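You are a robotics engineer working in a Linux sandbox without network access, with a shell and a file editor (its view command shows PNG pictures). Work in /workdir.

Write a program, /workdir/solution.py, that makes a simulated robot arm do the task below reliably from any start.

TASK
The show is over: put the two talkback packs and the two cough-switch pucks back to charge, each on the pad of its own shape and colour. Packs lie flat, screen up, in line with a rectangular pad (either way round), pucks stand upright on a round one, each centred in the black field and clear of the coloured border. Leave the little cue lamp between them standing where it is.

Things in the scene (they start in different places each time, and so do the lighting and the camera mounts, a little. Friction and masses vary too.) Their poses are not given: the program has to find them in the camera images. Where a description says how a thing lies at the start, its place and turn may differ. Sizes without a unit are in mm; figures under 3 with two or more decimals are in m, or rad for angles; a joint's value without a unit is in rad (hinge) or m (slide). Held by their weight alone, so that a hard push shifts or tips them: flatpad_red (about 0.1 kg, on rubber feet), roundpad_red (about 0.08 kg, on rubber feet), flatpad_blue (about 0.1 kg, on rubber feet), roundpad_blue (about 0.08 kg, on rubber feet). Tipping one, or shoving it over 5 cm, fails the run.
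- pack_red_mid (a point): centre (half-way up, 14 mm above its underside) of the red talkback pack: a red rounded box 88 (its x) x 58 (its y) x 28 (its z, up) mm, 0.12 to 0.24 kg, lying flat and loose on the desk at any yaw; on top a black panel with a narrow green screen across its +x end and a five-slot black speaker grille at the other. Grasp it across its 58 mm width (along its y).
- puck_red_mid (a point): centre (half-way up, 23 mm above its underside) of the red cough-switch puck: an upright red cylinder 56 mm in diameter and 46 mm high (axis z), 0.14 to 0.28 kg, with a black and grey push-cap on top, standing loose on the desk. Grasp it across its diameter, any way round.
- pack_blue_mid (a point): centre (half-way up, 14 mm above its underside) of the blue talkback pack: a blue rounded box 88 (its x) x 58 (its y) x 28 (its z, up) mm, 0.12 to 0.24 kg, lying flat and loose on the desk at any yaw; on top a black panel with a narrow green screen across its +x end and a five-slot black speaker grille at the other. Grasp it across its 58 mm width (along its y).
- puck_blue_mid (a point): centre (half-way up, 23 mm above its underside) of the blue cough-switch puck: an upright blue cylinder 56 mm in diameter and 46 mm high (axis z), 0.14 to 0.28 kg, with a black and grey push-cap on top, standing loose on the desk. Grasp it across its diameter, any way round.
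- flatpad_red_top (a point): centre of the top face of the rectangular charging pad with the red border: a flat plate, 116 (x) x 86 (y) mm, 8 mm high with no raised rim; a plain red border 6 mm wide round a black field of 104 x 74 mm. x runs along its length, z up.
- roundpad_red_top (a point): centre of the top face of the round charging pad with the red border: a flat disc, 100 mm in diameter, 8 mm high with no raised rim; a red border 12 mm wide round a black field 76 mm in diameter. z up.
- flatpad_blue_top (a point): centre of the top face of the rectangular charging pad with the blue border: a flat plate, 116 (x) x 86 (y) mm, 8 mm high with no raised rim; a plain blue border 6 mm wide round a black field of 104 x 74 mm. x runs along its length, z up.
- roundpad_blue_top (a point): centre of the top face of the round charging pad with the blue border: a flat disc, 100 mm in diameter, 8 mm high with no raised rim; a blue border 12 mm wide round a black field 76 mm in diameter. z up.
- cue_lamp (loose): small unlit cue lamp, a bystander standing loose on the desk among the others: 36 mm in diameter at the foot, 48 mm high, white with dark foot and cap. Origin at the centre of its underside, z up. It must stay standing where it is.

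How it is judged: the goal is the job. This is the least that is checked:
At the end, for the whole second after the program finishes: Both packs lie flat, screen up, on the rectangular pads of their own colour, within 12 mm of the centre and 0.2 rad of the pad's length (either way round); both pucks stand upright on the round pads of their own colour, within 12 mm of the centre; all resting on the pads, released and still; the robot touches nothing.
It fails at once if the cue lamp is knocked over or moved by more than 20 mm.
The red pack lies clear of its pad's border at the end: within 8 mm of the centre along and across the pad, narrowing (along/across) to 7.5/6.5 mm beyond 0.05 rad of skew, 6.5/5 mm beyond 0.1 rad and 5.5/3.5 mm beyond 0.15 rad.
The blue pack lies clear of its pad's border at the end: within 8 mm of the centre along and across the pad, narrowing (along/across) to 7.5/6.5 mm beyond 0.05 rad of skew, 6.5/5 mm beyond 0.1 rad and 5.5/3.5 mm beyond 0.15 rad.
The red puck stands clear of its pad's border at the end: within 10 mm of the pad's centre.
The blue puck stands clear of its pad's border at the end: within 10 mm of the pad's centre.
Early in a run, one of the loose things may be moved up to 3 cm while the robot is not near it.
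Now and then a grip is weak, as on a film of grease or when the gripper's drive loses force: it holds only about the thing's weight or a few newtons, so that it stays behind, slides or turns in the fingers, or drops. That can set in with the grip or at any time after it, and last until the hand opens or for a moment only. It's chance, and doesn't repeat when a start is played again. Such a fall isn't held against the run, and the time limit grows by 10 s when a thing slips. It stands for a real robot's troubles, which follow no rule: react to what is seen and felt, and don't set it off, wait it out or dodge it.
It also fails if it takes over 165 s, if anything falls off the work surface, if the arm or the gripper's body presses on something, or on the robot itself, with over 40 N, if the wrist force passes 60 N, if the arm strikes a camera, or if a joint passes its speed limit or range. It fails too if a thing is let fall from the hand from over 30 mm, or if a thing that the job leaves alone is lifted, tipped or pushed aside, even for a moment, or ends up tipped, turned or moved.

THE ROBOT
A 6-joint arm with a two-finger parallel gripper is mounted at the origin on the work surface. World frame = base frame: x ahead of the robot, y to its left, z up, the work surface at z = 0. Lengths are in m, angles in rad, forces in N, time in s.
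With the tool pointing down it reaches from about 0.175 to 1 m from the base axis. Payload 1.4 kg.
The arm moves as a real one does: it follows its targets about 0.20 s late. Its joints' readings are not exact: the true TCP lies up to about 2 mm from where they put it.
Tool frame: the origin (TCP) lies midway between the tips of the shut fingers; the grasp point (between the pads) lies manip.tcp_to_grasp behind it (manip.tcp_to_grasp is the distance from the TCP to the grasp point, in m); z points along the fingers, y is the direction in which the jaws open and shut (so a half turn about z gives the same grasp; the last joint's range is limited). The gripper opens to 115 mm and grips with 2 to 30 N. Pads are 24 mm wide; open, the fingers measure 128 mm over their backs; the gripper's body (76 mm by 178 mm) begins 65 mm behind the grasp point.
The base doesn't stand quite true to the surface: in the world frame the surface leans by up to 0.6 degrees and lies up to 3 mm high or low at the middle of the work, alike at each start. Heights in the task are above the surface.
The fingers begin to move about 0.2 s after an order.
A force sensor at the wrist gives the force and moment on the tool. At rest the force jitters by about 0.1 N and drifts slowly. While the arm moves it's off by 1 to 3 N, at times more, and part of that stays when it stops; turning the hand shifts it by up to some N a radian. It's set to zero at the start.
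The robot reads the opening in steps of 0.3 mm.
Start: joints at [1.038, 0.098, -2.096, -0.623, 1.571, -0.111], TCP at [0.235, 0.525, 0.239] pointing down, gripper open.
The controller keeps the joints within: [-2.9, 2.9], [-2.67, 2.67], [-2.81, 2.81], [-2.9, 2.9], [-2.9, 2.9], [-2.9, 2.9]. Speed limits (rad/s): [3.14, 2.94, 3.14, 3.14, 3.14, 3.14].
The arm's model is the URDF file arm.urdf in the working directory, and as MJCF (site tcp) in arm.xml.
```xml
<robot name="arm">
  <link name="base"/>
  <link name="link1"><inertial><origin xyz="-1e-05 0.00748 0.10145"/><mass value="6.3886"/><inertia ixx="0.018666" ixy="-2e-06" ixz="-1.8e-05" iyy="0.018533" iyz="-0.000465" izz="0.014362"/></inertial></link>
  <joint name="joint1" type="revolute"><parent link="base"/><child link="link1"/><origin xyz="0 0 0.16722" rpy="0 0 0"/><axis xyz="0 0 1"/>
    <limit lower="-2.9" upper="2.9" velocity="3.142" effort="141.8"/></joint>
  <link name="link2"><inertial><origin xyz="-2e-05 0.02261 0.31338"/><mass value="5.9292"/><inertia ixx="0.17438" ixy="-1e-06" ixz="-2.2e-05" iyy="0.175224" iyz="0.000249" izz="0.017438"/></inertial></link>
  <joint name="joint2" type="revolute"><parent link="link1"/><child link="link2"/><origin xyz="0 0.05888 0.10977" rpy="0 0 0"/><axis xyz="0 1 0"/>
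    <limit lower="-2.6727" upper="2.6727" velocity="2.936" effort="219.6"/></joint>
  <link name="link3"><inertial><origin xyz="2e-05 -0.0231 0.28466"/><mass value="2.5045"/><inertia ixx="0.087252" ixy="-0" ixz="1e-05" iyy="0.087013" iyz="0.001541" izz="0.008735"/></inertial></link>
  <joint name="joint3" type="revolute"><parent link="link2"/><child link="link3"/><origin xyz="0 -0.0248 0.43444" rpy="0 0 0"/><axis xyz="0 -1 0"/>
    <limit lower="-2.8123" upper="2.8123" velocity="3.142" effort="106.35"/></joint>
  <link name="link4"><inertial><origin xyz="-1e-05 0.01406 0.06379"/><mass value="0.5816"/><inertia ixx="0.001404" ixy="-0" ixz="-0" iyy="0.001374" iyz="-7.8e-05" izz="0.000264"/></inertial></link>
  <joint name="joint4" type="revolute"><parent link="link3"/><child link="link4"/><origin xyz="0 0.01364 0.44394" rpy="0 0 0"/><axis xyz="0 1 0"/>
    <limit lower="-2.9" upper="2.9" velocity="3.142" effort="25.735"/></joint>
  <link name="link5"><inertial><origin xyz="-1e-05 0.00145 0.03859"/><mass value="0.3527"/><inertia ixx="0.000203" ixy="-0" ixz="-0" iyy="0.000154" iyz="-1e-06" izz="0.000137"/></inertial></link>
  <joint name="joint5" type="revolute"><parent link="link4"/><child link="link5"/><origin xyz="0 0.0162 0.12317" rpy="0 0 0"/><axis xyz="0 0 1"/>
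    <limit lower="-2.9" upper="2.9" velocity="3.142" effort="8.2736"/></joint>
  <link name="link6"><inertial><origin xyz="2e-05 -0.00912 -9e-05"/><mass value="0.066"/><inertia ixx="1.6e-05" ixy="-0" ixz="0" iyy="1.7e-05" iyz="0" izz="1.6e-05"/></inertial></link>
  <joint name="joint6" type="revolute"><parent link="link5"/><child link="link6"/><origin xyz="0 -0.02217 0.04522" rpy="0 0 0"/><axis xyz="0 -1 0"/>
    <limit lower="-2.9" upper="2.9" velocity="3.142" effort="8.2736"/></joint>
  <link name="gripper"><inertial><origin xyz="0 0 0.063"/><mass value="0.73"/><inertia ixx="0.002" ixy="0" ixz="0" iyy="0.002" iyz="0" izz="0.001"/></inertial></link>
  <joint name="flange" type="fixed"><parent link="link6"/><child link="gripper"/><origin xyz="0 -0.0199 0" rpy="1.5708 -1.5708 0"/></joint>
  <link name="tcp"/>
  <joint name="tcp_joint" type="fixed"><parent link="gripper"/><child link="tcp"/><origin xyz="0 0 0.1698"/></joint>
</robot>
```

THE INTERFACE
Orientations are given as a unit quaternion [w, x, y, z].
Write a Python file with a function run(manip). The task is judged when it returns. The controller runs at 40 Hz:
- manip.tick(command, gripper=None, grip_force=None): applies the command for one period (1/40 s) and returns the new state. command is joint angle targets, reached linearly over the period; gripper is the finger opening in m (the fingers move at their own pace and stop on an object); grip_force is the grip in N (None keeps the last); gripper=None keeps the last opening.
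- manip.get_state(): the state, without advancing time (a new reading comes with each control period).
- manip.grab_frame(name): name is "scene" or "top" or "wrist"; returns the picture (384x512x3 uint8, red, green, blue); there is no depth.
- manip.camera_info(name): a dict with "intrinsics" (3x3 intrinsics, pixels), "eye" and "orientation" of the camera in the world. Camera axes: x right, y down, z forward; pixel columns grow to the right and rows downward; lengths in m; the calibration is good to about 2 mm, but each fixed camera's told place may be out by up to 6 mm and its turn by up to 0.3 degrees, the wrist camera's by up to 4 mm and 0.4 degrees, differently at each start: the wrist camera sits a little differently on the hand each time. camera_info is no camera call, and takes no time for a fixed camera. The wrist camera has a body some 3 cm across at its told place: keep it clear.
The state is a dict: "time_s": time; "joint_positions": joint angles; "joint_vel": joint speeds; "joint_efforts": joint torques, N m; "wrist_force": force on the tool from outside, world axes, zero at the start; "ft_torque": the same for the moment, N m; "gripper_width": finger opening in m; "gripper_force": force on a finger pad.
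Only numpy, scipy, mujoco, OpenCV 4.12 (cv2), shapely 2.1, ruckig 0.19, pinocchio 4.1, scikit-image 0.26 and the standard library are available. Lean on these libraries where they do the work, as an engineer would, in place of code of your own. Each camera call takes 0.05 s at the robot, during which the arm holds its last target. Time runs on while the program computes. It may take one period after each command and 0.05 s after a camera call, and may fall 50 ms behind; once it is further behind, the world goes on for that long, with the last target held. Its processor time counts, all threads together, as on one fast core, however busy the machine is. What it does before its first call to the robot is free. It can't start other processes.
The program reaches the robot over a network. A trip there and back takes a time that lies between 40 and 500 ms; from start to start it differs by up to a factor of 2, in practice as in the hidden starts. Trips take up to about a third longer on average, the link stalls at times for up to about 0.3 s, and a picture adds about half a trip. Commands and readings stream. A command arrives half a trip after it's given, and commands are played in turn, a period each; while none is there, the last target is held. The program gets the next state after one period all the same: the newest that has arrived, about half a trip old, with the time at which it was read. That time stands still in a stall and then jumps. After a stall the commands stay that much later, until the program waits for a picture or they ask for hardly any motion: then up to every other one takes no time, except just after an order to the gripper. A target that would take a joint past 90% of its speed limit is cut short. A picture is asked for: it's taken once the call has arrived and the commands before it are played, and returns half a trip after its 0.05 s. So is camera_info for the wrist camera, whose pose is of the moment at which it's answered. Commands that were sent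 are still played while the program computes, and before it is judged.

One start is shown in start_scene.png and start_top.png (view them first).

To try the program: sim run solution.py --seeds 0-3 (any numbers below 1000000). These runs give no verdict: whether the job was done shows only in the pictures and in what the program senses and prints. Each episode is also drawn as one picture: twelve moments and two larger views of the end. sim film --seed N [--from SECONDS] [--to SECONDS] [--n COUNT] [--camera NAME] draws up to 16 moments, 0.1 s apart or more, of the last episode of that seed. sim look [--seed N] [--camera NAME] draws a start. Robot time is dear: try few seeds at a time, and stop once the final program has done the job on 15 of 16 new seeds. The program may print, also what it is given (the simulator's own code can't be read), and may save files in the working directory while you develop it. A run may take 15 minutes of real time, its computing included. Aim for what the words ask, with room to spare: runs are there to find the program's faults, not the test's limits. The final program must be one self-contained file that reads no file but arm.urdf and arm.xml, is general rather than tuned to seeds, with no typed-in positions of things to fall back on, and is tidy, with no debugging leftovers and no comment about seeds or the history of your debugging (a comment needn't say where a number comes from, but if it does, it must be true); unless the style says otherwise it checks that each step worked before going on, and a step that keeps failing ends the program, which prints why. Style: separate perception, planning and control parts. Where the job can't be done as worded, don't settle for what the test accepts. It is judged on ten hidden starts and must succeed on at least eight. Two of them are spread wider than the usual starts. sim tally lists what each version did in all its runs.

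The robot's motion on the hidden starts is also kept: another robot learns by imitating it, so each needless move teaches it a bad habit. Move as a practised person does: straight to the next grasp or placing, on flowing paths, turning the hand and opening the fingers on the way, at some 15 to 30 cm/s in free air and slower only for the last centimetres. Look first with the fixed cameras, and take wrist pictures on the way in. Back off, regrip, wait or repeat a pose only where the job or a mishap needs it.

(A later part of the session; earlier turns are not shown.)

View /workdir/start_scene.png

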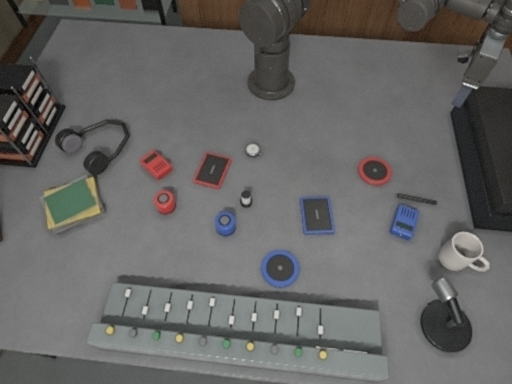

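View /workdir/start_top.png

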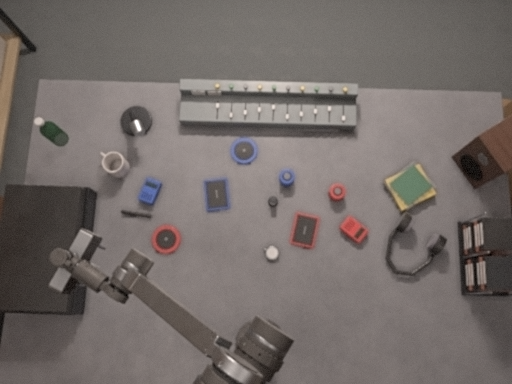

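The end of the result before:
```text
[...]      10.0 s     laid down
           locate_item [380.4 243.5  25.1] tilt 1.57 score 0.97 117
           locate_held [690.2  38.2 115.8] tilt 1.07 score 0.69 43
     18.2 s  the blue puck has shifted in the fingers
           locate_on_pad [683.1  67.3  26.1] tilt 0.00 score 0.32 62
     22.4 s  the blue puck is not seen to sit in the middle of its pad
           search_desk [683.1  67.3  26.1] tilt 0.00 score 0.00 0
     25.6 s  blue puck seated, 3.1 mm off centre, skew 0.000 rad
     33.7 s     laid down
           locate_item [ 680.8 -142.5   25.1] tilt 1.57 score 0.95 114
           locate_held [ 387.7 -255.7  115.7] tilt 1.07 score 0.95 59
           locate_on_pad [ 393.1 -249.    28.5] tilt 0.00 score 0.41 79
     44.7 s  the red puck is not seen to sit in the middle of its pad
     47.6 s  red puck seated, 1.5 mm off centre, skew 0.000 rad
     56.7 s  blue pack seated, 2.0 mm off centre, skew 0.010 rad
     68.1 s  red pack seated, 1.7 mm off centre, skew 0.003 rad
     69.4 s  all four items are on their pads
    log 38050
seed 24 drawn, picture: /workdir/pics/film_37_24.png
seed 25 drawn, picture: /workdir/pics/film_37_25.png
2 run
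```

View /workdir/pics/film_37_25.png

```bash
cd /workdir; sed -n 1,590p solution.py
```

```bash
cd /workdir; sed -n '591,700p;880,$p' solution.py; awk 'length>105' solution.py | wc -l
```

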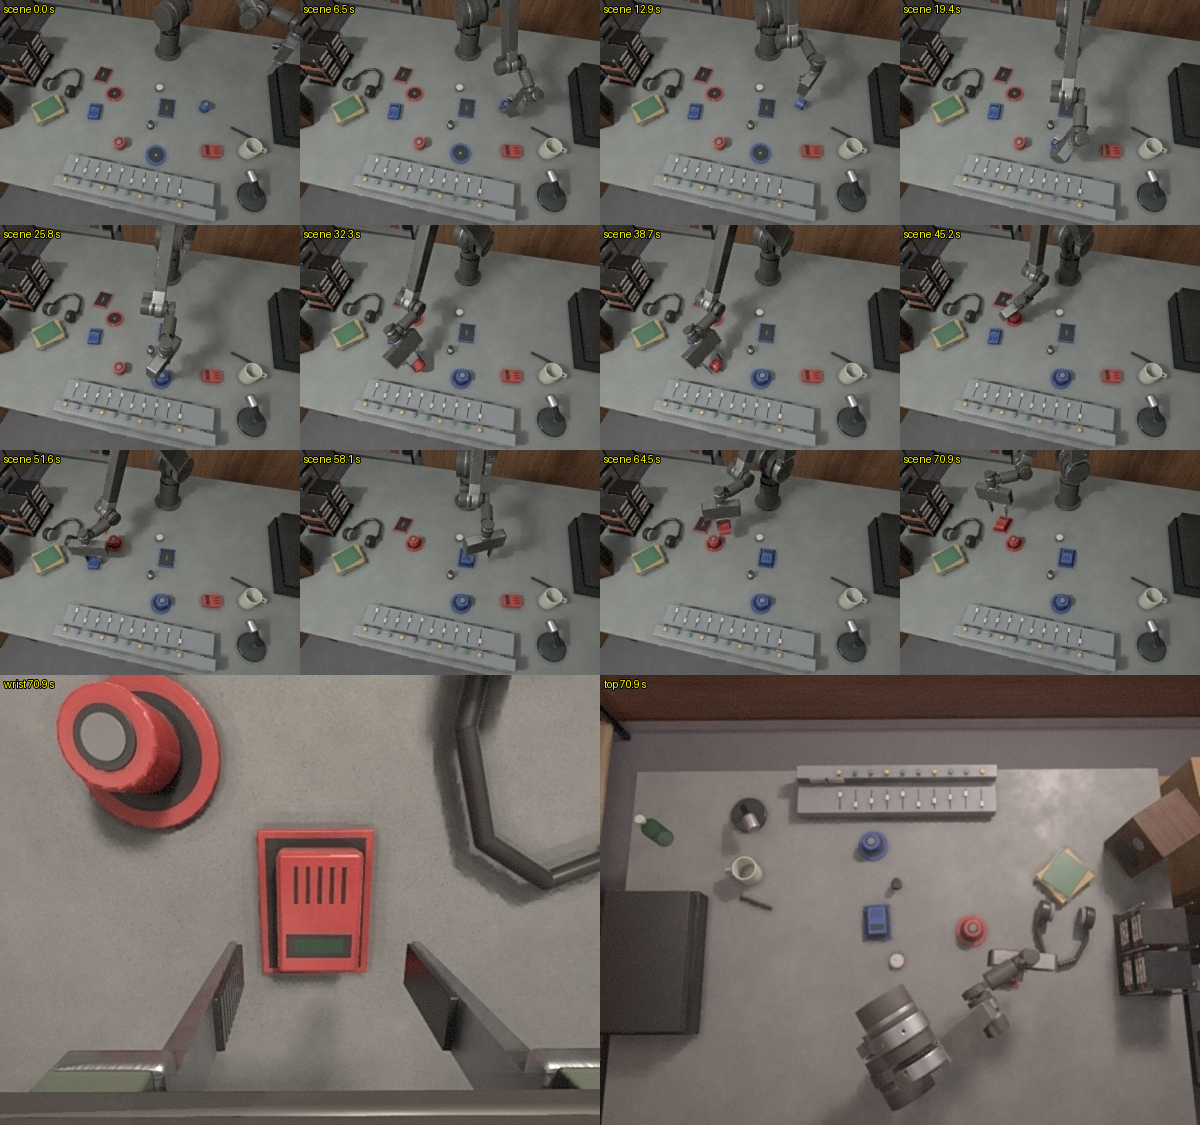

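```text
"""Put the talkback packs and cough-switch pucks back on their charging pads.

Parts: models, perception (pictures to poses), planning (poses to hand paths),
control (paths to joint targets) and the job that strings them together.
Poses are 4x4 matrices; a thing's origin is the centre of its solid. SI units.
"""
import copy
import itertools
from dataclasses import dataclass, replace

import cv2
import mujoco
import numpy as np
import ruckig
import shapely
from scipy.spatial.transform import Rotation

cv2.setNumThreads(1)

# ------------------------------------------------------------------ models

UP = np.array([0.0, 0.0, 1.0])
FINGER_HALF_WIDTH = 0.012
FINGER_THICKNESS = 0.010
FINGER_LENGTH = 0.0765
BODY_HALF_SIZE = (0.038, 0.089)
LAMP_RADIUS, LAMP_HEIGHT = 0.018, 0.048


class StepFailed(Exception):
    """A step keeps failing, so the job cannot go on."""


def rotation(vector):
    return cv2.Rodrigues(np.asarray(vector, float))[0]


def rotation_vector(matrix):
    return Rotation.from_matrix(matrix).as_rotvec()


def make_pose(position, turn=None):
    pose = np.eye(4)
    pose[:3, 3] = position
    if turn is not None:
        pose[:3, :3] = turn
    return pose


def shifted(pose, offset):
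    return make_pose(pose[:3, 3] + offset, pose[:3, :3])


def is_level(pose):
    return pose[2, 2] > 0.9999


def transform(pose, points):
    return points @ pose[:3, :3].T + pose[:3, 3]


def yaw_of(pose):
    """Heading of a frame, read from its y axis so that pitch does not matter."""
    return np.arctan2(-pose[0, 1], pose[1, 1])


def swing_of(in_hand):
    """Tilt of a held item about the jaw axis."""
    return np.arctan2(in_hand[0, 2], -in_hand[2, 2])


def wrap(angle, period=2 * np.pi):
    return (angle + period / 2) % period - period / 2


def ring(length, width, radius, z, x=0.0):
    """A level rounded rectangle; a circle if the radius is half of both sides."""
    steps = 10 if radius > 0.01 else 3
    points = []
    for quarter, (sx, sy) in enumerate([(1, 1), (-1, 1), (-1, -1), (1, -1)]):
        for a in (quarter + np.linspace(0, 1, steps)) * np.pi / 2:
            points.append([x + sx * (length / 2 - radius) + radius * np.cos(a),
                           sy * (width / 2 - radius) + radius * np.sin(a), z])
    return np.array(points)


def box(xs, ys, zs):
    return np.array(list(itertools.product(xs, ys, zs)), float)


class Shape:
    """A convex coloured solid with an uncoloured inlay (panel, cap or field) on top."""

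    def __init__(self, name, size, corner, bevel, inlay):
        self.name, self.size, self.inlay = name, np.array(size), inlay
        length, width, self.height = size
        self.round = length == width
        self.hull = np.vstack([
            ring(length - 2 * inset, width - 2 * inset, max(corner - inset, 0),
                 side * (self.height / 2 - drop))
            for side in (1, -1) for inset, drop in {(0, bevel), (bevel, 0)}])


# The items' outlines and inlays are sized as they appear in wrist pictures.
PACK = Shape("pack", (0.0874, 0.0574, 0.028), 0.0032, 0.0015, ring(0.018, 0.046, 0, 0.0153, x=0.022))
PUCK = Shape("puck", (0.056, 0.056, 0.046), 0.028, 0.0028, ring(0.0346, 0.0346, 0.0173, 0.022))
FLAT_PAD = Shape("flat pad", (0.116, 0.086, 0.008), 0, 0, ring(0.104, 0.074, 0, 0.004))
ROUND_PAD = Shape("round pad", (0.1, 0.1, 0.008), 0.05, 0, ring(0.076, 0.076, 0.038, 0.004))
SHAPES = (PACK, PUCK, FLAT_PAD, ROUND_PAD)
COLOURS = ("red", "blue")


@dataclass(eq=False)
class Thing:
    colour: str
    shape: Shape
    pose: np.ndarray
    pad: "Thing" = None

    def __str__(self):
        return f"{self.colour} {self.shape.name}"

    def points(self):
        return transform(self.pose, self.shape.hull)

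    def footprint(self):
        return shapely.multipoints(self.points()[:, :2]).convex_hull


def overlaps(thing, others):
    return any(thing.footprint().intersects(other.footprint()) for other in others)


def finger_boxes(opening):
    """Corners of the two fingers in the tool frame."""
    return [box((-FINGER_HALF_WIDTH, FINGER_HALF_WIDTH),
                (side * opening / 2, side * (opening / 2 + FINGER_THICKNESS)),
                (0, -FINGER_LENGTH)) for side in (1, -1)]


# -------------------------------------------------------------- perception

TINTED = 0.07                                   # least tint that counts as coloured
SEARCH_RADIUS = 0.045                           # round a thing's last known place
HALF_TURN = np.arange(16) * np.pi / 16
ON_DESK = (0.02, 0.02, 0.004, 1e-4, 1e-4, 0.3)  # freedom of a fit: x, y, z, roll, pitch, yaw
AT_KNOWN_HEIGHT = (0.02, 0.02, 1e-5, 1e-4, 1e-4, 0.3)
PROPPED_UP = (0.02, 0.02, 0.01, 0.1, 0.1, 0.3)
AS_GRASPED = (0.005, 0.001, 1e-5, 1e-4, 1e-4, 0.01)
SLIPPED = (0.01, 0.001, 0.01, 1e-4, 0.2, 0.01)
CAMERA_MOUNT = (0.002, 0.002, 0.002, 0.003, 0.003, 0.003)


def camera_pose(info):
    turn = np.zeros(9)
    mujoco.mju_quat2Mat(turn, np.asarray(info["orientation"], float))
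    return make_pose(info["eye"], turn.reshape(3, 3))


def square(size):
    return np.ones((size, size), np.uint8)


def fill_hull(canvas, pixels, value):
    hull = cv2.convexHull(np.round(np.clip(pixels, -4e3, 4e3) * 16).astype(np.int32))
    cv2.fillConvexPoly(canvas, hull, value, shift=4)


def sample(image, pixels, outside=0):
    """Bilinear samples of an image at an (m, n, 2) array of pixel positions."""
    return cv2.remap(image, pixels.astype(np.float32), None, cv2.INTER_LINEAR, borderValue=outside)


class View:
    """A white-balanced picture together with the camera that took it."""

    def __init__(self, picture, intrinsics, pose, occluders=()):
        coarse = picture[::6, ::6].reshape(-1, 3) + 1.0
        grey = np.median(coarse / coarse[:, 1:2], axis=0) * np.median(coarse[:, 1])
        self.image = picture.astype(np.float32) / grey.astype(np.float32)
        self.intrinsics, self.pose, self.occluders = np.asarray(intrinsics), pose, occluders
        r, g, b = cv2.split(cv2.GaussianBlur(self.image, (0, 0), 0.7))
        self.tint = {"red": (r - np.maximum(g, b) - np.maximum(g - b, 0)) / (r + 0.3),
                     "blue": (b - np.maximum(r, g)) / (b + 0.3)}

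    def project(self, points):
        rays = (points - self.pose[:3, 3]) @ self.pose[:3, :3] @ self.intrinsics.T
        return rays[..., :2] / np.maximum(rays[..., 2:], 1e-3)

    def point_at(self, pixel, z):
        ray = self.pose[:3, :3] @ np.linalg.solve(self.intrinsics, [*pixel, 1.0])
        return self.pose[:3, 3] + ray * (z - self.pose[2, 3]) / ray[2]

    def slid_to(self, pose, z):
        """The pose moved along its line of sight to height z."""
        return make_pose(self.point_at(self.project(pose[:3, 3]), z), pose[:3, :3])

    def pixels_per_metre(self, point):
        return self.intrinsics[0, 0] / max((point - self.pose[:3, 3]) @ self.pose[:3, 2], 0.05)

    def sees_top(self, pose):
        return (self.pose[:3, 3] - pose[:3, 3]) @ pose[:3, 2] > 0.04

    def mask(self, in_front=(), alike=()):
        """Pixels to distrust: the hand, things in front, and the coloured parts of others."""
        mask = np.zeros(self.image.shape[:2], np.uint8)
        for thing in sorted(alike, key=lambda t: t.pose[2, 3]):
            fill_hull(mask, self.project(thing.points()), 255)
            fill_hull(mask, self.project(transform(thing.pose, thing.shape.inlay)), 0)
        for points in [*self.occluders, *(thing.points() for thing in in_front)]:
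            fill_hull(mask, self.project(points), 255)
        return cv2.dilate(mask, square(3))

    def without(self, colour, in_front=(), alike=()):
        """A copy of the view in which everything under the mask has lost its colour."""
        view = copy.copy(self)
        view.tint = {colour: self.tint[colour] * (self.mask(in_front, alike) == 0)}
        return view


@dataclass
class Fit:
    pose: np.ndarray
    score: float        # template correlation, or share of the visible edges that were found
    edges: int = 0

    @property
    def good(self):
        return self.score > 0.7 and self.edges >= 50


def match_template(view, colour, shape, guesses, radius):
    """Slide the shape's image, drawn at each guessed pose, over the picture; the best match."""
    centre = guesses[0][:3, 3]
    scale = view.pixels_per_metre(centre)
    zoom = min(1.0, 400 / scale)
    half = int(zoom * scale * (np.linalg.norm(shape.size) / 2 + 0.008))
    reach = half + int(zoom * scale * radius)
    middle = view.project(centre)
    steps = np.arange(-reach, reach + 1) / zoom
    window = sample(view.tint[colour], middle + np.dstack(np.meshgrid(steps, steps)))
    window = np.clip(window, 0, 0.3)
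    best = Fit(guesses[0], 0.0)
    for pose in guesses:
        drawing = np.zeros((4 * half + 2, 4 * half + 2), np.uint8)
        for points, value in [(shape.hull, 255), (shape.inlay, 0)][:1 + view.sees_top(pose)]:
            pixels = (view.project(transform(pose, points)) - middle) * zoom + half
            fill_hull(drawing, 2 * pixels + 0.5, value)
        template = cv2.resize(drawing, None, fx=0.5, fy=0.5, interpolation=cv2.INTER_AREA)
        template = cv2.GaussianBlur(template.astype(np.float32), (0, 0), 1.0)
        _, score, _, spot = cv2.minMaxLoc(cv2.matchTemplate(window, template, cv2.TM_CCOEFF_NORMED))
        if score > best.score:
            pixel = view.project(pose[:3, 3]) + (np.array(spot) + half - reach) / zoom
            best = Fit(make_pose(view.point_at(pixel, pose[2, 3]), pose[:3, :3]), score)
    return best


def outline(view, pose, points, sign):
    """Points along the outline of a convex point set, and their image normals times sign."""
    pixels = view.project(transform(pose, points))
    order = cv2.convexHull(pixels.astype(np.float32), returnPoints=False).ravel()
    order = np.append(order, order[0])
    sides = np.diff(pixels[order], axis=0)
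    lengths = np.linalg.norm(sides, axis=1) + 1e-9
    marks = np.append(0, np.cumsum(lengths))
    along = np.linspace(0, marks[-1], int(np.clip(marks[-1] / 2, 8, 120)), endpoint=False)
    side = np.searchsorted(marks, along, "right") - 1
    spots = np.column_stack([np.interp(along, marks, axis) for axis in points[order].T])
    return spots, sign * (sides[:, ::-1] * [1, -1] / lengths[:, None])[side]


def find_edges(signal, image, pixels, normals, reach):
    """Look along each normal for a fall of the signal; returns its offset and its size.

    The offset is refined to where the image is half way from the inner to the outer colour.
    """
    def profile(source, steps):
        return sample(source, pixels[:, None] + steps[..., None] * normals[:, None])

    steps = np.arange(-reach - 2, reach + 2.1, 0.5)
    levels, middles = profile(signal, steps), steps[4:-4]
    inner, outer = levels[:, :-8], levels[:, 8:]
    steepness = inner - outer + levels[:, 2:-6] - levels[:, 6:-2]
    ends_low = 1 / (1 + ((outer - levels.min(axis=1, keepdims=True)) * 2 * (reach - 2)) ** 2)
    best = (steepness * ends_low * (1 - 0.3 * (middles / reach) ** 2)).argmax(axis=1)
    offset = middles[best]
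    for _ in range(2):
        colours = profile(image, offset[:, None] + np.linspace(-2, 2, 9))
        colours = colours - 0.5 * colours.mean(axis=2, keepdims=True)
        colours = colours - colours[:, -1:]
        share = (colours * colours[:, :1]).sum(axis=2) / ((colours[:, :1] ** 2).sum(axis=2) + 1e-6)
        offset = offset + 0.5 * np.clip(share, 0, 1).sum(axis=1) - 2.25
    return offset, (inner - outer)[np.arange(len(best)), best]


def fit_to_edges(view, guess, freedom, axes, measure, reaches):
    """Robust pose fit. measure(pose, reach) gives model points, normals, offsets and validity."""
    pose, change = guess, np.zeros(6)
    prior = np.diag(np.array(freedom) ** -2.0)
    to_image = view.intrinsics @ view.pose[:3, :3].T
    for reach in reaches:
        points, normals, offsets, valid = measure(pose, reach)
        if valid.sum() < 8:
            return Fit(guess, 0.0)
        points, normals = points[valid], normals[valid]
        targets = view.project(transform(pose, points)) + offsets[valid, None] * normals
        for tolerance in (reach / 2, reach / 4, reach / 5):
            world = transform(pose, points)
            pixels = view.project(world)
            errors = ((pixels - targets) * normals).sum(axis=1)
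            depths = (world - view.pose[:3, 3]) @ to_image[2]
            slopes = np.column_stack([normals, -(normals * pixels).sum(axis=1)]) @ to_image
            slopes /= depths[:, None]
            jacobian = np.hstack([slopes @ axes, np.cross(world - pose[:3, 3], slopes) @ axes])
            weighted = jacobian.T / (1 + (errors / tolerance) ** 2)
            change -= np.linalg.solve(weighted @ jacobian + prior, weighted @ errors + prior @ change)
            pose = make_pose(guess[:3, 3] + axes @ change[:3],
                             rotation(axes @ change[3:]) @ guess[:3, :3])
    found = int((np.abs(errors) < 1.2).sum())
    return Fit(pose, found / len(valid), found)


def fit_shape(view, colour, shape, guess, freedom, axes=None, hidden=None, beside=None,
              reaches=(5, 3, 2)):
    """Refine a pose on the shape's outline and inlay.

    Edges are skipped under the mask `hidden`, and where the outline borders on the mask `beside`.
    """
    signal = np.maximum(view.tint[colour], 0)

    def measure(pose, reach):
        parts = [(shape.hull, 1), (shape.inlay, -1)][:1 + view.sees_top(pose)]
        outlines = [outline(view, pose, points, sign) for points, sign in parts]
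        points, normals = (np.vstack(part) for part in zip(*outlines))
        pixels = view.project(transform(pose, points))
        keep = ((pixels > 4) & (pixels < np.array(signal.shape[::-1]) - 5)).all(axis=1)
        probes = pixels[:, None] + np.array([[0], [2]]) * normals[:, None]
        if hidden is not None:
            keep &= ~sample(hidden, probes).any(axis=1)
        if beside is not None:
            outer = len(outlines[0][0])
            keep[:outer] &= ~sample(beside, probes[:outer]).any(axis=1)
        offsets, falls = find_edges(signal, view.image, pixels, normals, reach)
        return points[keep], normals[keep], offsets[keep], falls[keep] > TINTED / 2

    axes = np.eye(3) if axes is None else axes
    if shape.round and abs(axes[:, 2] @ guess[:3, 2]) > 0.7:
        freedom = (*freedom[:5], 1e-4)
    return fit_to_edges(view, guess, freedom, axes, measure, reaches)


def calibrate_mount(picture, intrinsics, mount, opening):
    """Correct the wrist camera's pose on the hand from where it sees the finger pads."""
    view = View(picture, intrinsics, mount)
    darkness = -0.5 * np.log(cv2.GaussianBlur(view.image.mean(axis=2), (0, 0), 0.8) + 0.1)
    points, normals = [], []
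    for y in (opening / 2, -opening / 2):
        middle = view.project(np.array([0, y, -0.02]))
        tip = np.linspace([-0.009, y, -0.001], [0.009, y, -0.001], 16)
        back = np.linspace([-0.011, y, -0.004], [-0.011, y, -0.036], 24)
        for edge in (tip, back):
            first, last = view.project(edge[[0, -1]])
            normal = (last - first)[::-1] * [1, -1] / np.linalg.norm(last - first)
            points.extend(edge)
            normals.extend([normal * np.sign(normal @ (first - middle))] * len(edge))
    points, normals = transform(np.linalg.inv(mount), np.array(points)), np.array(normals)

    def measure(pose, reach):
        pixels = view.project(transform(pose, points))
        offsets, falls = find_edges(darkness, view.image, pixels, normals, reach)
        return points, normals, offsets, falls > 0.06

    fit = fit_to_edges(view, mount, CAMERA_MOUNT, np.eye(3), measure, (10, 5, 2))
    return mount @ np.linalg.inv(fit.pose) @ mount if fit.score > 0.45 else mount


def upright_poses(shape, point, yaws=HALF_TURN):
    return [make_pose(point, rotation(yaw * UP)) for yaw in ([0.0] if shape.round else yaws)]


def coloured_spots(view, colour):
    """Centre pixel and extent in metres of each patch of a colour within the arm's reach."""
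    patches = cv2.morphologyEx((view.tint[colour] > TINTED).astype(np.uint8), cv2.MORPH_CLOSE,
                               np.ones((3, 3), np.uint8))
    for left, top, width, height, area in cv2.connectedComponentsWithStats(patches)[2][1:]:
        pixel = (left + width / 2, top + height / 2)
        if area >= 30:
            point = view.point_at(pixel, 0.015)
            if point[0] > 0 and 0.18 < np.hypot(*point[:2]) < 0.9:
                yield pixel, max(width, height) / view.pixels_per_metre(point)


def brightness_around(view, pixel, extent):
    """Brightness just outside a patch: near 1 on the open desk, far less within dark furniture."""
    across = extent + 0.04
    circle = view.project(view.point_at(pixel, 0.0) + ring(across, across, across / 2, 0.0))
    return np.quantile(sample(view.image, circle[None]), 0.35)


def sightings(view, colour):
    """Every fair match of a shape to a patch of the colour on the open desk, as (shape, match)."""
    for pixel, extent in coloured_spots(view, colour):
        if brightness_around(view, pixel, extent) < 0.6:
            continue
        for shape in SHAPES:
            if extent > 0.65 * shape.size[0]:
                guesses = upright_poses(shape, view.point_at(pixel, shape.height / 2))
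                radius = 0.012 + abs(extent - shape.size[0]) / 2
                match = match_template(view, colour, shape, guesses, radius)
                if match.score > 0.55:
                    yield shape, match


def candidates(views, colour):
    """Sightings grouped across the views as (shape, {view: match}), the most convincing first."""
    seen = sorted(((view, shape, match) for view in views for shape, match in sightings(view, colour)),
                  key=lambda sighting: sighting[2].score)
    groups = [(shape, {view: other for view, kind, other in seen if kind is shape
                       and np.linalg.norm(other.pose[:3, 3] - match.pose[:3, 3]) < 0.035})
              for _, shape, match in seen]
    return sorted(groups, key=lambda group: -sum(match.score ** 4 for match in group[1].values()))


def survey(views):
    """Find the four items and four pads in the fixed views, and bring the views into register."""
    things, disagreement = [], []
    for colour in COLOURS:
        found = {}
        for shape, group in candidates(views, colour):
            place = np.mean([m.pose[:2, 3] for m in group.values()], axis=0)
            if shape in found or any(np.linalg.norm(t.pose[:2, 3] - place) < 0.05 for t in found.values()):
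                continue
            fits = [fit_shape(view, colour, shape, group[view].pose, AT_KNOWN_HEIGHT, reaches=(2, 2))
                    for view in views if view in group]
            places = [fit.pose[:3, 3] for fit in fits]
            turn = max(fits, key=lambda fit: fit.edges).pose[:3, :3]
            found[shape] = Thing(colour, shape, make_pose(np.mean(places, axis=0), turn))
            if len(fits) == len(views):
                disagreement.append(places - np.mean(places, axis=0))
        for shape in SHAPES:
            if shape not in found:
                raise StepFailed(f"the fixed cameras do not show the {colour} {shape.name}")
        found[PACK].pad, found[PUCK].pad = found[FLAT_PAD], found[ROUND_PAD]
        things += found.values()
    if disagreement:
        for view, offset in zip(views, np.median(disagreement, axis=0)):
            view.pose = shifted(view.pose, -offset)
    return things


def locate_item(view, item, others):
    """Find an item that is the right way up, near its last known place, in a wrist view."""
    shape, alike = item.shape, [t for t in others if t.colour == item.colour]
    guesses = upright_poses(shape, item.pose[:3, 3], np.arange(32) * np.pi / 16)
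    guess = match_template(view.without(item.colour, alike=alike), item.colour, shape, guesses,
                           SEARCH_RADIUS).pose
    masks = {"hidden": view.mask(), "beside": view.mask(alike=alike)}
    level = fit_shape(view, item.colour, shape, guess, ON_DESK, **masks)
    if level.score > 0.88:
        return level
    fits = []
    for z, yaw in itertools.product((0.0, 0.008, 0.025), [0] if shape.round else [0, np.pi]):
        start = view.slid_to(guess, z + shape.height / 2) @ make_pose([0, 0, 0], rotation(yaw * UP))
        fits += [fit_shape(view, item.colour, shape, start, freedom, reaches=(10, 5, 3, 2), **masks)
                 for freedom in (ON_DESK, PROPPED_UP)]
    best = max([level, *fits], key=lambda fit: fit.score + 0.06 * is_level(fit.pose))
    if best.good or not shape.round:
        return best
    return locate_lying_puck(view, item, masks)


def locate_lying_puck(view, puck, masks):
    """Find a puck that has fallen on its side. The black band round it marks its lower end."""
    radius, laid = puck.shape.size[0] / 2, rotation([0, np.pi / 2, 0])
    guesses = [make_pose([*puck.pose[:2, 3], radius], rotation(yaw * UP) @ laid) for yaw in HALF_TURN]
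    match = match_template(view, puck.colour, puck.shape, guesses, SEARCH_RADIUS)
    fits = [fit_shape(view, puck.colour, puck.shape,
                      make_pose(match.pose[:3, 3], rotation(yaw * UP) @ match.pose[:3, :3]),
                      ON_DESK, reaches=(8, 4, 2), **masks) for yaw in np.arange(4) * np.pi / 2]
    band = box([-radius], np.linspace(-0.006, 0.006, 5), np.linspace(-0.018, -0.012, 5))

    def band_tint(fit):
        return sample(view.tint[puck.colour], view.project(transform(fit.pose, band))[None]).mean()

    return max(fits, key=lambda fit: fit.score - 2 * band_tint(fit))


def locate_held(view, item, hand, expected):
    """Find the item between the fingers: as it was grasped, unless it has plainly slid or swung."""
    beside = view.mask(alike=[item.pad])

    def refine(in_hand, freedom, reaches):
        return fit_shape(view, item.colour, item.shape, hand @ in_hand, freedom, hand[:3, :3],
                         beside=beside, reaches=reaches)

    steady = refine(expected, AS_GRASPED, (6, 3, 2))
    if steady.score > 0.82:
        return steady
    slips = [make_pose([0, 0, slide - 0.005], rotation([0, swing, 0])) @ make_pose([0, 0, 0.005])
             for slide in (0, 0.012) for swing in (0, 0.25, -0.25, 0.55, -0.55, 0.9, -0.9)]
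    slipped = max((refine(slip @ expected, SLIPPED, (14, 7, 3, 2)) for slip in slips),
                  key=lambda fit: fit.score)
    if slipped.score > steady.score + 0.1 and has_slipped(np.linalg.inv(hand) @ slipped.pose, expected):
        return slipped
    return replace(slipped, pose=steady.pose)


def has_slipped(in_hand, grasped):
    return in_hand[2, 3] - grasped[2, 3] > 0.003 or abs(swing_of(in_hand) - swing_of(grasped)) > 0.1


def locate_pad(view, item):
    """Find the item's pad, part of which the item hides, near its last known place."""
    pad = item.pad
    guesses = upright_poses(pad.shape, pad.pose[:3, 3], yaw_of(pad.pose) + np.linspace(-0.5, 0.5, 11))
    match = match_template(view.without(pad.colour, in_front=[item]), pad.colour, pad.shape, guesses,
                           SEARCH_RADIUS)
    fits = [fit_shape(view, pad.colour, pad.shape, guess, ON_DESK, hidden=view.mask([item]),
                      reaches=(8, 4, 2)) for guess in (pad.pose, match.pose)]
    return max(fits, key=lambda fit: fit.edges)


def locate_on_pad(view, item):
    """Refine the pose of an item that has just been set down on its pad."""
    pad = item.pad
    height = pad.pose[2, 3] + (pad.shape.height + item.shape.height) / 2
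    guess = make_pose([*item.pose[:2, 3], height], rotation(yaw_of(item.pose) * UP))
    return fit_shape(view, item.colour, item.shape, guess, AT_KNOWN_HEIGHT,
                     beside=view.mask(alike=[pad]), reaches=(10, 5, 3, 2))


def search_desk(view, item, others, area):
    """Look for an item within an area of the desk, disregarding the other things of its colour."""
    alike = [replace(t, pose=match_template(view, t.colour, t.shape, [t.pose], 0.015).pose)
             for t in others if t.colour == item.colour]
    view = view.without(item.colour, alike=alike)
    spots = [view.point_at(pixel, item.shape.height / 2) for pixel, _ in coloured_spots(view, item.colour)]
    matches = [match_template(view, item.colour, item.shape, upright_poses(item.shape, spot), 0.04)
               for spot in spots if shapely.contains_xy(area, *spot[:2])]
    return max(matches, key=lambda m: m.score, default=Fit(item.pose, 0.0))


def is_bare(view, pad):
    """Whether the pad is in plain sight with nothing of its colour on the middle of its field."""
    match = match_template(view, pad.colour, pad.shape, [pad.pose], 0.02)
    middle = view.project(transform(match.pose, pad.shape.inlay * [0.4, 0.4, 1]))
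    return match.score > 0.65 and np.median(sample(view.tint[pad.colour], middle[None])) < TINTED


class ClutterFinder:
    """Finds what else stands on the desk from the two fixed views."""

    CELL = 0.004
    XS, YS = np.arange(0.1, 0.9, CELL), np.arange(-0.7, 0.7, CELL)

    def __init__(self, views, things):
        self.views = views
        self.shades = [self._relative_shade(view) for view in views]
        self.unknown = [cv2.dilate(view.mask(things), square(3)) == 0 for view in views]

    @staticmethod
    def _relative_shade(view):
        """Log brightness relative to the surrounding desk."""
        grey = cv2.GaussianBlur(view.image[..., 1], (0, 0), 0.6) + 0.05
        return np.log(grey * 100 / cv2.medianBlur(cv2.convertScaleAbs(grey, alpha=100), 61))

    def _layers(self, images, z):
        """Each view's image as it falls on the level plane at height z."""
        layers = []
        for view, image in zip(self.views, images):
            plane = np.array([[0, self.CELL, self.XS[0]], [self.CELL, 0, self.YS[0]], [0, 0, z]])
            plane[:, 2] -= view.pose[:3, 3]
            layers.append(cv2.warpPerspective(
                image, view.intrinsics @ view.pose[:3, :3].T @ plane, (len(self.YS), len(self.XS)),
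                flags=cv2.WARP_INVERSE_MAP | cv2.INTER_LINEAR))
        return np.array(layers)

    def _band(self, inner, outer):
        """A kernel that averages over an annulus."""
        radii = np.hypot(*np.mgrid[-13:14, -13:14]) * self.CELL
        band = (radii >= inner) & (radii < outer)
        return np.float32(band / band.sum())

    def solids(self):
        """Top points of the space that looks dark or coloured in both views."""
        masks = []
        for view, shade, unknown in zip(self.views, self.shades, self.unknown):
            r, g, b = cv2.split(cv2.GaussianBlur(view.image, (0, 0), 1.0))
            coloured = np.abs(r - g) + np.abs(b - g) > 0.17 * (g + 0.3)
            mask = np.uint8(((shade < -0.45) | coloured) & unknown)
```

```text
            masks.append(cv2.morphologyEx(mask, cv2.MORPH_CLOSE, square(5)))
        heights = np.max([z * self._layers(masks, z).min(axis=0)
                          for z in np.arange(0.015, 0.08, 0.015)], axis=0)
        rows, columns = np.nonzero(heights)
        return np.column_stack([self.XS[rows], self.YS[columns], heights[rows, columns]])

    def mug(self):
        """Points on the rim of a mug, which is as grey as the desk apart from that bright ring."""
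        ridges = [np.minimum(cv2.morphologyEx(shade, cv2.MORPH_TOPHAT, square(5)), 0.15) * unknown
                  for shade, unknown in zip(self.shades, self.unknown)]
        kernel = self._band(0.033, 0.039) - (self._band(0.023, 0.029) + self._band(0.043, 0.049)) / 2
        rims = []
        for z in np.arange(0.075, 0.11, 0.005):
            score = cv2.filter2D(self._layers(ridges, z).mean(axis=0), -1, kernel)
            _, strength, _, (column, row) = cv2.minMaxLoc(score)
            rims.append((strength, self.XS[row], self.YS[column], z))
        strength, *centre = max(rims)
        return ring(0.08, 0.08, 0.04, 0) + centre if strength > 0.05 else np.empty((0, 3))

    def lamp(self, area):
        """Points round the top of the cue lamp: the lone, small, dark object in the area."""
        reliefs = [np.where(unknown, np.minimum(
            cv2.morphologyEx(shade, cv2.MORPH_GRADIENT, square(3)) + np.maximum(-shade, 0), 0.8), 0.1)
            for shade, unknown in zip(self.shades, self.unknown)]
        stack = np.array([self._layers(reliefs, share * LAMP_HEIGHT) for share in (0.1, 0.5, 0.85)])
        inside = [cv2.filter2D(layer, -1, self._band(0, LAMP_RADIUS)) for layer in stack.mean(axis=0)]
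        around = cv2.filter2D(stack[1].mean(axis=0), -1, self._band(0.034, 0.048))
        score = np.sqrt(np.maximum(np.prod(inside, axis=0), 0)) - 1.5 * around
        score[~shapely.contains_xy(area, self.XS[:, None], self.YS)] = -1
        row, column = np.unravel_index(score.argmax(), score.shape)
        top = ring(2 * LAMP_RADIUS, 2 * LAMP_RADIUS, LAMP_RADIUS, LAMP_HEIGHT)
        return top + [self.XS[row], self.YS[column], 0]


class Desk:
    """Everything known about the desk. Clutter and the lamp are held as their top points."""

    def __init__(self, views):
        self.things = survey(views)
        self.items = [thing for thing in self.things if thing.pad]
        self.area = shapely.multipoints([t.pose[:2, 3] for t in self.things]).convex_hull.buffer(0.09)
        finder = ClutterFinder(views, self.things)
        self.lamp = finder.lamp(self.area)
        self.clutter = np.vstack([finder.solids(), finder.mug()])
        self.seen_close, self.agreements = set(), 0
        self.level_equations = [[1 / 0.004, 0, 0, 0], [0, 1 / 0.005, 0, 0], [0, 0, 1 / 0.005, 0]]
        self.middle = np.mean([thing.pose[:2, 3] for thing in self.things], axis=0)

    def others(self, item):
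        return [thing for thing in self.things if thing is not item]

    def obstacles(self, item):
        """Top points of the lamp, of the clutter and of the other items."""
        rims = [shapely.get_coordinates(shapely.force_3d(
            other.footprint().segmentize(0.008), other.points()[:, 2].max()), include_z=True)
            for other in self.items if other is not item]
        return [self.lamp, self.clutter, np.vstack(rims)]

    def _on_surface(self, thing, pose, view):
        """Add a sighting to the fit of the desk's plane, and move it along its ray onto that plane."""
        terms, half = [1, *(pose[:2, 3] - self.middle)], thing.shape.height / 2
        spread = 0.002 if thing.pad else 0.0008
        self.level_equations.append(np.array([*terms, pose[2, 3] - half]) / spread)
        equations = np.array(self.level_equations)
        plane = np.linalg.lstsq(equations[:, :3], equations[:, 3], rcond=None)[0]
        return view.slid_to(pose, plane @ terms + half)

    def update(self, thing, pose, view):
        """Accept a pose from the wrist camera, and let it correct the fixed cameras' offset."""
        pads = [other for other in self.others(thing) if other.pad is None]
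        raised = pose[2, 3] > thing.shape.height / 2 + 0.008 or overlaps(replace(thing, pose=pose), pads)
        if is_level(pose) and not raised:
            pose = self._on_surface(thing, pose, view)
        offset = (pose[:3, 3] - thing.pose[:3, 3]) * [1, 1, 0]
        if thing not in self.seen_close and np.linalg.norm(offset) < 0.012:
            self.agreements += 1
            offset /= self.agreements
            self.lamp, self.clutter = self.lamp + offset, self.clutter + offset
            for other in set(self.things) - self.seen_close:
                other.pose = shifted(other.pose, offset)
        self.seen_close.add(thing)
        thing.pose = pose


# ---------------------------------------------------------------- planning
# A stance of the hand is (x, y, z, yaw, pitch about the jaw axis); a path has one per period.

PERIOD = 1 / 40
HOVER_HEIGHT = 0.105                    # of the fingertips, for wrist pictures and for travel
HEADROOM = 0.025                        # kept above whatever is passed over
TIP_HEIGHT = {PACK: 0.007, PUCK: 0.012}  # of the fingertips above a grasped item's underside
JAW_MARGINS = (0.022, 0.015, 0.009)     # opening beyond the item's width, best first
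LEAST_RADIUS = 0.335                    # from the base axis, for the elbow's range at hover height
PITCH_RANGE = 0.5                       # of the hand's lean about the jaw axis
WRIST_RANGE = 2.2                       # of the hand's yaw either side of straight outward
TRAVEL = (0.28, 0.7, 3.5)               # limits of speed, acceleration and jerk
RISE = (0.2, 0.8, 5.0)
DESCEND = (0.18, 0.55, 3.5)
TURN = (1.4, 3.5, 16.0)
GENTLE = (0.012, 0.045)                 # length and speed of the last part of a descent
WARY = (0.045, 0.02)                    # the same, with a load that may fall out


def hand_pose(stance):
    turn = rotation(stance[3] * UP) @ rotation([0, stance[4], 0]) @ np.diag([1.0, -1.0, -1.0])
    return make_pose(stance[:3], turn)


def wrist_angle(stance):
    return np.arctan2(stance[1], stance[0]) - stance[3]
        if cost < least:
            best, least = (stance, opening), cost
    return best


def plan_order(items, start):
    """The order of the items with the least empty-handed travel."""
    def empty_travel(order):
        origins = [start[:2]] + [item.pad.pose[:2, 3] for item in order]
        return sum(np.linalg.norm(item.pose[:2, 3] - origin) for item, origin in zip(order, origins))

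    return min(itertools.permutations(items), key=empty_travel)


def squared_in_jaws(in_hand):
    """An item's pose in the hand once the jaws have centred it and turned it square to them."""
    z = in_hand[:3, 2] * [1, 0, 1]
    z /= np.linalg.norm(z)
    y = np.array([0, np.copysign(1, in_hand[1, 1]), 0])
    return make_pose(in_hand[:3, 3] * [1, 0, 1], np.column_stack([np.cross(y, z), y, z]))


def seating(item):
    """How far the item is from sitting properly on its pad: distance, skew and tilt."""
    distance = np.linalg.norm(item.pose[:2, 3] - item.pad.pose[:2, 3])
    skew = 0.0 if item.shape.round else abs(wrap(yaw_of(item.pose) - yaw_of(item.pad.pose), np.pi))
    return distance, skew, np.arccos(np.clip(item.pose[2, 2], -1, 1))


def is_seated(item):
    distance, skew, tilt = seating(item)
    return distance < 0.0055 and skew < 0.07 and tilt < 0.15


# ----------------------------------------------------------------- control

GRIP_FORCE = 18.0
TOUCH_FORCE = 1.5       # rise of the upward wrist force that shows a load is supported
BUMP_FORCE = 8.0        # the same, for meeting something on the move
CREEP_SPEED = 0.003     # while feeling for the pad
LEAD_TIME = 0.08        # velocity lead that cancels most of the servos' slow settling
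SETTLE_TIME = 0.15      # after a move, before a wrist picture


class Arm:
    """Drives the hand along paths of stances and keeps the latest reading."""

    def __init__(self, manip):
        self.model = mujoco.MjModel.from_xml_path("arm.xml")
        self.data = mujoco.MjData(self.model)
        self.manip = manip
        self.state = manip.get_state()
        self.joints = np.array(self.state["joint_positions"])
        hand = self.hand()
        self.stance = np.array([*hand[:3, 3], np.arctan2(hand[1, 0], hand[0, 0]), 0.0])
        self.jaw_order = None
        self.last_gripped_at = hand[:2, 3]

    def _forward(self, joints):
        self.data.qpos[:] = joints
        mujoco.mj_kinematics(self.model, self.data)
        site = self.data.site("tcp")
        return make_pose(site.xpos, site.xmat.reshape(3, 3))

    def _inverse(self, target):
        joints, jacobian = self.joints, np.zeros((6, 6))
        for _ in range(3):
            pose = self._forward(joints)
            mujoco.mj_comPos(self.model, self.data)
            mujoco.mj_jacSite(self.model, self.data, jacobian[:3], jacobian[3:], self.data.site("tcp").id)
            error = np.append(target[:3, 3] - pose[:3, 3],
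                              rotation_vector(target[:3, :3] @ pose[:3, :3].T))
            joints = joints + np.linalg.solve(jacobian, error)
        if (np.abs(joints - self.joints).max() > 2.6 * PERIOD
                or (np.abs(joints) > self.model.jnt_range[:, 1] - 0.015).any()):
            raise StepFailed(f"the arm cannot follow its path at {target[:3, 3].round(3)}")
        return joints

    def report(self, message):
        print(f"{self.state['time_s']:5.1f} s  {message}")

    def hand(self):
        """The measured pose of the tool."""
        return self._forward(self.state["joint_positions"])

    @property
    def opening(self):
        return self.state["gripper_width"]

    @property
    def upward_force(self):
        return self.state["wrist_force"][2]

    def step(self, stance):
        joints = self._inverse(hand_pose(stance))
        command = joints + (joints - self.joints) * LEAD_TIME / PERIOD
        self.joints, self.stance = joints, stance
        force = None if self.jaw_order is None else GRIP_FORCE
        self.state = self.manip.tick(command, self.jaw_order, force)
        self.jaw_order = None
        if self.state["gripper_force"] > 1.0:
            self.last_gripped_at = self.hand()[:2, 3]

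    def hold(self, seconds, until=lambda: False):
        """Stay put for at most this long; returns whether the condition came true."""
        for _ in range(round(seconds / PERIOD)):
            if until():
                return True
            self.step(self.stance)
        return until()

    def follow(self, path, abort=lambda: False, braking=0):
        """Follow a path to its end (True), or on `abort` halt within `braking` periods (False)."""
        for index, stance in enumerate(path):
            self.step(stance)
            if abort():
                for place in index + np.cumsum(np.linspace(1, 0, braking + 2)[1:-1]):
                    self.step(np.array([np.interp(place, range(len(path)), axis) for axis in path.T]))
                return False
        return True

    def reach(self, path, opening):
        """Travel empty-handed, setting the fingers on the way."""
        self.follow(path[:len(path) // 2])
        self.jaw_order = opening
        self.follow(path[len(path) // 2:])

    def rise_to(self, z):
        if z > self.stance[2]:
            self.follow(travel_path(self.stance, np.array([*self.stance[:2], z, *self.stance[3:]])))

    def holds(self, width):
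        return abs(self.opening - width) < 0.006

    def grips_firmly(self):
        return self.state["gripper_force"] > 0.8 * GRIP_FORCE

    def _grip_takes(self, width):
        closed = self.hold(1.5, lambda: self.holds(width) and self.state["gripper_force"] > 1.0)
        return closed and self.hold(0.4, self.grips_firmly)

    def _regrip(self, width):
        self.report("the grip is weak; gripping afresh")
        self.jaw_order = width + JAW_MARGINS[-1]
        self.hold(1.5, lambda: self.opening > width + 0.003)
        self.jaw_order = 0.0
        return self._grip_takes(width)

    def grasp(self, path, width):
        """Come down round an item and close on it; returns whether it is firmly held."""
        resting = self.upward_force
        if not self.follow(path[:-5], lambda: self.upward_force - resting > BUMP_FORCE):
            return False
        self.jaw_order = 0.0
        self.follow(path[-5:])
        return self._grip_takes(width) or (self.holds(width) and self._regrip(width))

    def carry(self, path, width, depth=0.0):
        """Follow a path with a load, and halt if it is lost.

        `depth` is how far the fingers reach down the sides of a load that starts on the desk.
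        If the grip sags before they have risen that far, the load is put back and gripped afresh.
        """
        start = self.stance
        low = int((np.abs(path[:, 2] - start[2]) < depth).sum())

        def sags_early():
            return not self.grips_firmly() and self.stance[2] - start[2] < depth - 0.008

        for _ in range(3):
            if self.follow(path[:low], sags_early, braking=3):
                self.follow(path[low:], lambda: not self.holds(width), braking=12)
                return
            self.hold(0.1)
            self.follow(descent_path(self.stance, start, 0.0))
            if not self._regrip(width) and not self.holds(width):
                return
        raise StepFailed("the grip keeps giving way")

    def set_down(self, plan, width, secure):
        """Lower the load along plan(ending) until it is felt to be supported; returns whether it is.

        A load that has shifted, or whose grip sags, is lowered warily: were it to fall out,
        the fingers would shut and come down on top of it.
        """
        resting = self.upward_force

        def stopped(force):
            return self.upward_force - resting > force or not self.holds(width)

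        arrived = secure and self.grips_firmly() and self.follow(
            plan(GENTLE), lambda: stopped(BUMP_FORCE) or not self.grips_firmly())
        if not arrived and not stopped(BUMP_FORCE):
            arrived = self.follow(plan(WARY), lambda: stopped(BUMP_FORCE))
        if arrived:
            aim = self.stance[2]
            creep = self.stance - np.outer(np.arange(0, 0.01, CREEP_SPEED * PERIOD), [0, 0, 1, 0, 0])
            if self.follow(creep, lambda: stopped(
                    TOUCH_FORCE if self.hand()[2, 3] < aim + 0.004 else BUMP_FORCE)):
                return False
        if not self.holds(width):
            return False
        touched = self.hand()[2, 3]
        if touched > self.stance[2] + 0.004:
            self.rise_to(touched - 0.001)
        return True


class Cameras:
    """Takes pictures and hands them over as Views."""

    def __init__(self, arm):
        self.arm, self.manip = arm, arm.manip
        info = self.manip.camera_info("wrist")
        self.intrinsics = info["intrinsics"]
        self.mount = calibrate_mount(self.manip.grab_frame("wrist"), self.intrinsics,
                                     np.linalg.inv(arm.hand()) @ camera_pose(info), arm.opening)

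    def _picture(self, name):
        picture = self.manip.grab_frame(name)
        self.arm.state = self.manip.get_state()
        return picture

    def fixed(self, name):
        info = self.manip.camera_info(name)
        return View(self._picture(name), info["intrinsics"], camera_pose(info))

    def wrist(self, settle=SETTLE_TIME):
        self.arm.hold(settle)
        picture = self._picture("wrist")
        hand = self.arm.hand()
        fingers = [transform(hand, finger) for finger in finger_boxes(self.arm.opening)]
        return View(picture, self.intrinsics, hand @ self.mount, fingers)


# --------------------------------------------------------------------- job

ATTEMPTS = 5


class Mishap(Exception):
    """An attempt went wrong in a way that another attempt may put right."""


class Job:
    """Returns every item to its pad, checking each step."""

    def __init__(self, manip):
        self.arm = Arm(manip)
        self.report = self.arm.report
        self.cameras = Cameras(self.arm)
        self.desk = self.survey_desk()
        self.seated = set()

    def survey_desk(self):
        for tries_left in (2, 1, 0):
            try:
                return Desk([self.cameras.fixed("top"), self.cameras.fixed("scene")])
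            except StepFailed:
                if not tries_left:
                    raise

    def run(self):
        pending = self.desk.items
        for _ in range(3):
            for item in plan_order(pending, self.arm.stance):
                self.put_back(item)
            self.arm.rise_to(HOVER_HEIGHT)
            self.look_over_result()
            pending = [item for item in self.desk.items if item not in self.seated]
            if not pending:
                self.report("all four items are on their pads")
                return
        raise StepFailed("still off its pad: " + ", ".join(map(str, pending)))

    def put_back(self, item):
        for _ in range(ATTEMPTS):
            try:
                self.approach(item)
                if not is_seated(item):
                    self.place(item, self.pick(item))
            except Mishap as mishap:
                trouble = f"the {item} {mishap}"
                self.report(trouble)
                self.find_again(item)
            else:
                distance, skew, _ = seating(item)
                self.report(f"{item} seated, {1000 * distance:.1f} mm off centre, skew {skew:.3f} rad")
                self.seated.add(item)
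                return
        raise StepFailed(f"after {ATTEMPTS} attempts, {trouble}")

    def approach(self, item):
        """Travel to above the item and measure its pose."""
        arm, desk = self.arm, self.desk
        stance, opening = plan_grasp(desk, item, arm.stance)
        arm.reach(route(desk, item, arm.stance, stance), opening)
        view = self.cameras.wrist()
        fit = locate_item(view, item, desk.others(item))
        if not fit.good:
            raise Mishap("is not seen the right way up where it was expected")
        desk.update(item, fit.pose, view)
        if overlaps(item, [item.pad]):
            self.sight_pad(item, view)

    def pick(self, item):
        """Grasp the item; returns its pose in the hand."""
        arm, width = self.arm, item.shape.size[1]
        stance, opening = plan_grasp(self.desk, item, arm.stance)
        self.await_open_jaws(width)
        if opening < arm.opening - 0.002:
            arm.jaw_order = opening
        if not arm.grasp(descent_path(arm.stance, stance, item.shape.height + 0.005), width):
            arm.jaw_order = opening
            self.await_open_jaws(width)
            raise Mishap("was not grasped")
        return squared_in_jaws(np.linalg.inv(arm.hand()) @ item.pose)

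    def place(self, item, grasped):
        """Carry the item to its pad, set it down, let go and see how it sits."""
        arm, desk, width = self.arm, self.desk, item.shape.size[1]
        stance, _ = plan_placing(desk, item, grasped, arm.stance)
        path = route(desk, item, arm.stance, stance, hang=grasped[2, 3] + item.shape.height / 2)
        arm.carry(path, width, depth=item.shape.height / 2 - grasped[2, 3])
        for look in range(3):
            if look:
                self.report(f"the {item.pad} was not where it was expected; looking again")
                arm.carry(travel_path(arm.stance, stepped_back(path[-1], 0.03 * look)), width)
            self.check_held(item)
            view = self.cameras.wrist()
            self.check_held(item)
            held = locate_held(view, item, arm.hand(), grasped)
            item.pose = held.pose
            in_hand = np.linalg.inv(arm.hand()) @ held.pose
            secure = held.good and not has_slipped(in_hand, grasped)
            if not secure:
                self.report(f"the {item} has shifted in the fingers")
            if self.sight_pad(item, view):
                stance, opening = plan_placing(desk, item, in_hand, arm.stance)
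                supported = arm.set_down(lambda ending: descent_path(arm.stance, stance, 0.04, ending),
                                         width, secure)
                self.check_held(item)
                if supported and arm.stance[2] < stance[2] + 0.022:
                    self.release(item, in_hand, opening)
                    return
        raise StepFailed(f"the {item} cannot be set down on its pad")

    def check_held(self, item):
        if not self.arm.holds(item.shape.size[1]):
            item.pose = make_pose([*self.arm.last_gripped_at, 0], item.pose[:3, :3])
            raise Mishap("slipped from the fingers")

    def await_open_jaws(self, width):
        if not self.arm.hold(2.0, lambda: self.arm.opening > width + 0.006):
            raise StepFailed("the fingers do not open")

    def sight_pad(self, item, view):
        """Measure the item's pad in a wrist view; returns whether it was seen well."""
        fit = locate_pad(view, item)
        if fit.good:
            self.desk.update(item.pad, fit.pose, view)
        return fit.good

    def release(self, item, in_hand, opening):
        self.arm.jaw_order = opening
        view = self.cameras.wrist(settle=0.3)
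        self.await_open_jaws(item.shape.size[1])
        item.pose = self.arm.hand() @ in_hand
        self.sight_pad(item, view)
        fit = locate_on_pad(view, item)
        item.pose = fit.pose
        if not (fit.good and is_seated(item)):
            raise Mishap("is not seen to sit in the middle of its pad")

    def find_again(self, item):
        """After a mishap, lift the hand clear and see where the item has ended up."""
        arm, place = self.arm, item.pose[:2, 3]
        arm.rise_to(HOVER_HEIGHT)
        arm.jaw_order = item.shape.size[1] + JAW_MARGINS[0]
        arm.hold(PERIOD)
        area = self.desk.area.intersection(shapely.points(place).buffer(0.2))
        best = Fit(make_pose([*place, item.shape.height / 2], rotation(yaw_of(item.pose) * UP)), 0.5)
        for name in ("scene", "wrist", "top"):
            view = self.cameras.wrist(settle=0) if name == "wrist" else self.cameras.fixed(name)
            best = max(best, search_desk(view, item, self.desk.others(item), area), key=lambda m: m.score)
            if best.score > 0.72:
                break
        item.pose = best.pose
        # Whatever it may have knocked against must be looked at again.
        swept = item.footprint().union(shapely.points(place).buffer(0.03)).convex_hull
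        self.seated = {other for other in self.seated if other.footprint().distance(swept) > 0.02}

    def look_over_result(self):
        """Strike off any item whose pad the scene camera shows to be empty."""
        view = self.cameras.fixed("scene")
        self.seated = {item for item in self.seated if not is_bare(view, item.pad)}


def run(manip):
    try:
        Job(manip).run()
    except StepFailed as failure:
        print(f"Stopped: {failure}")
4
```

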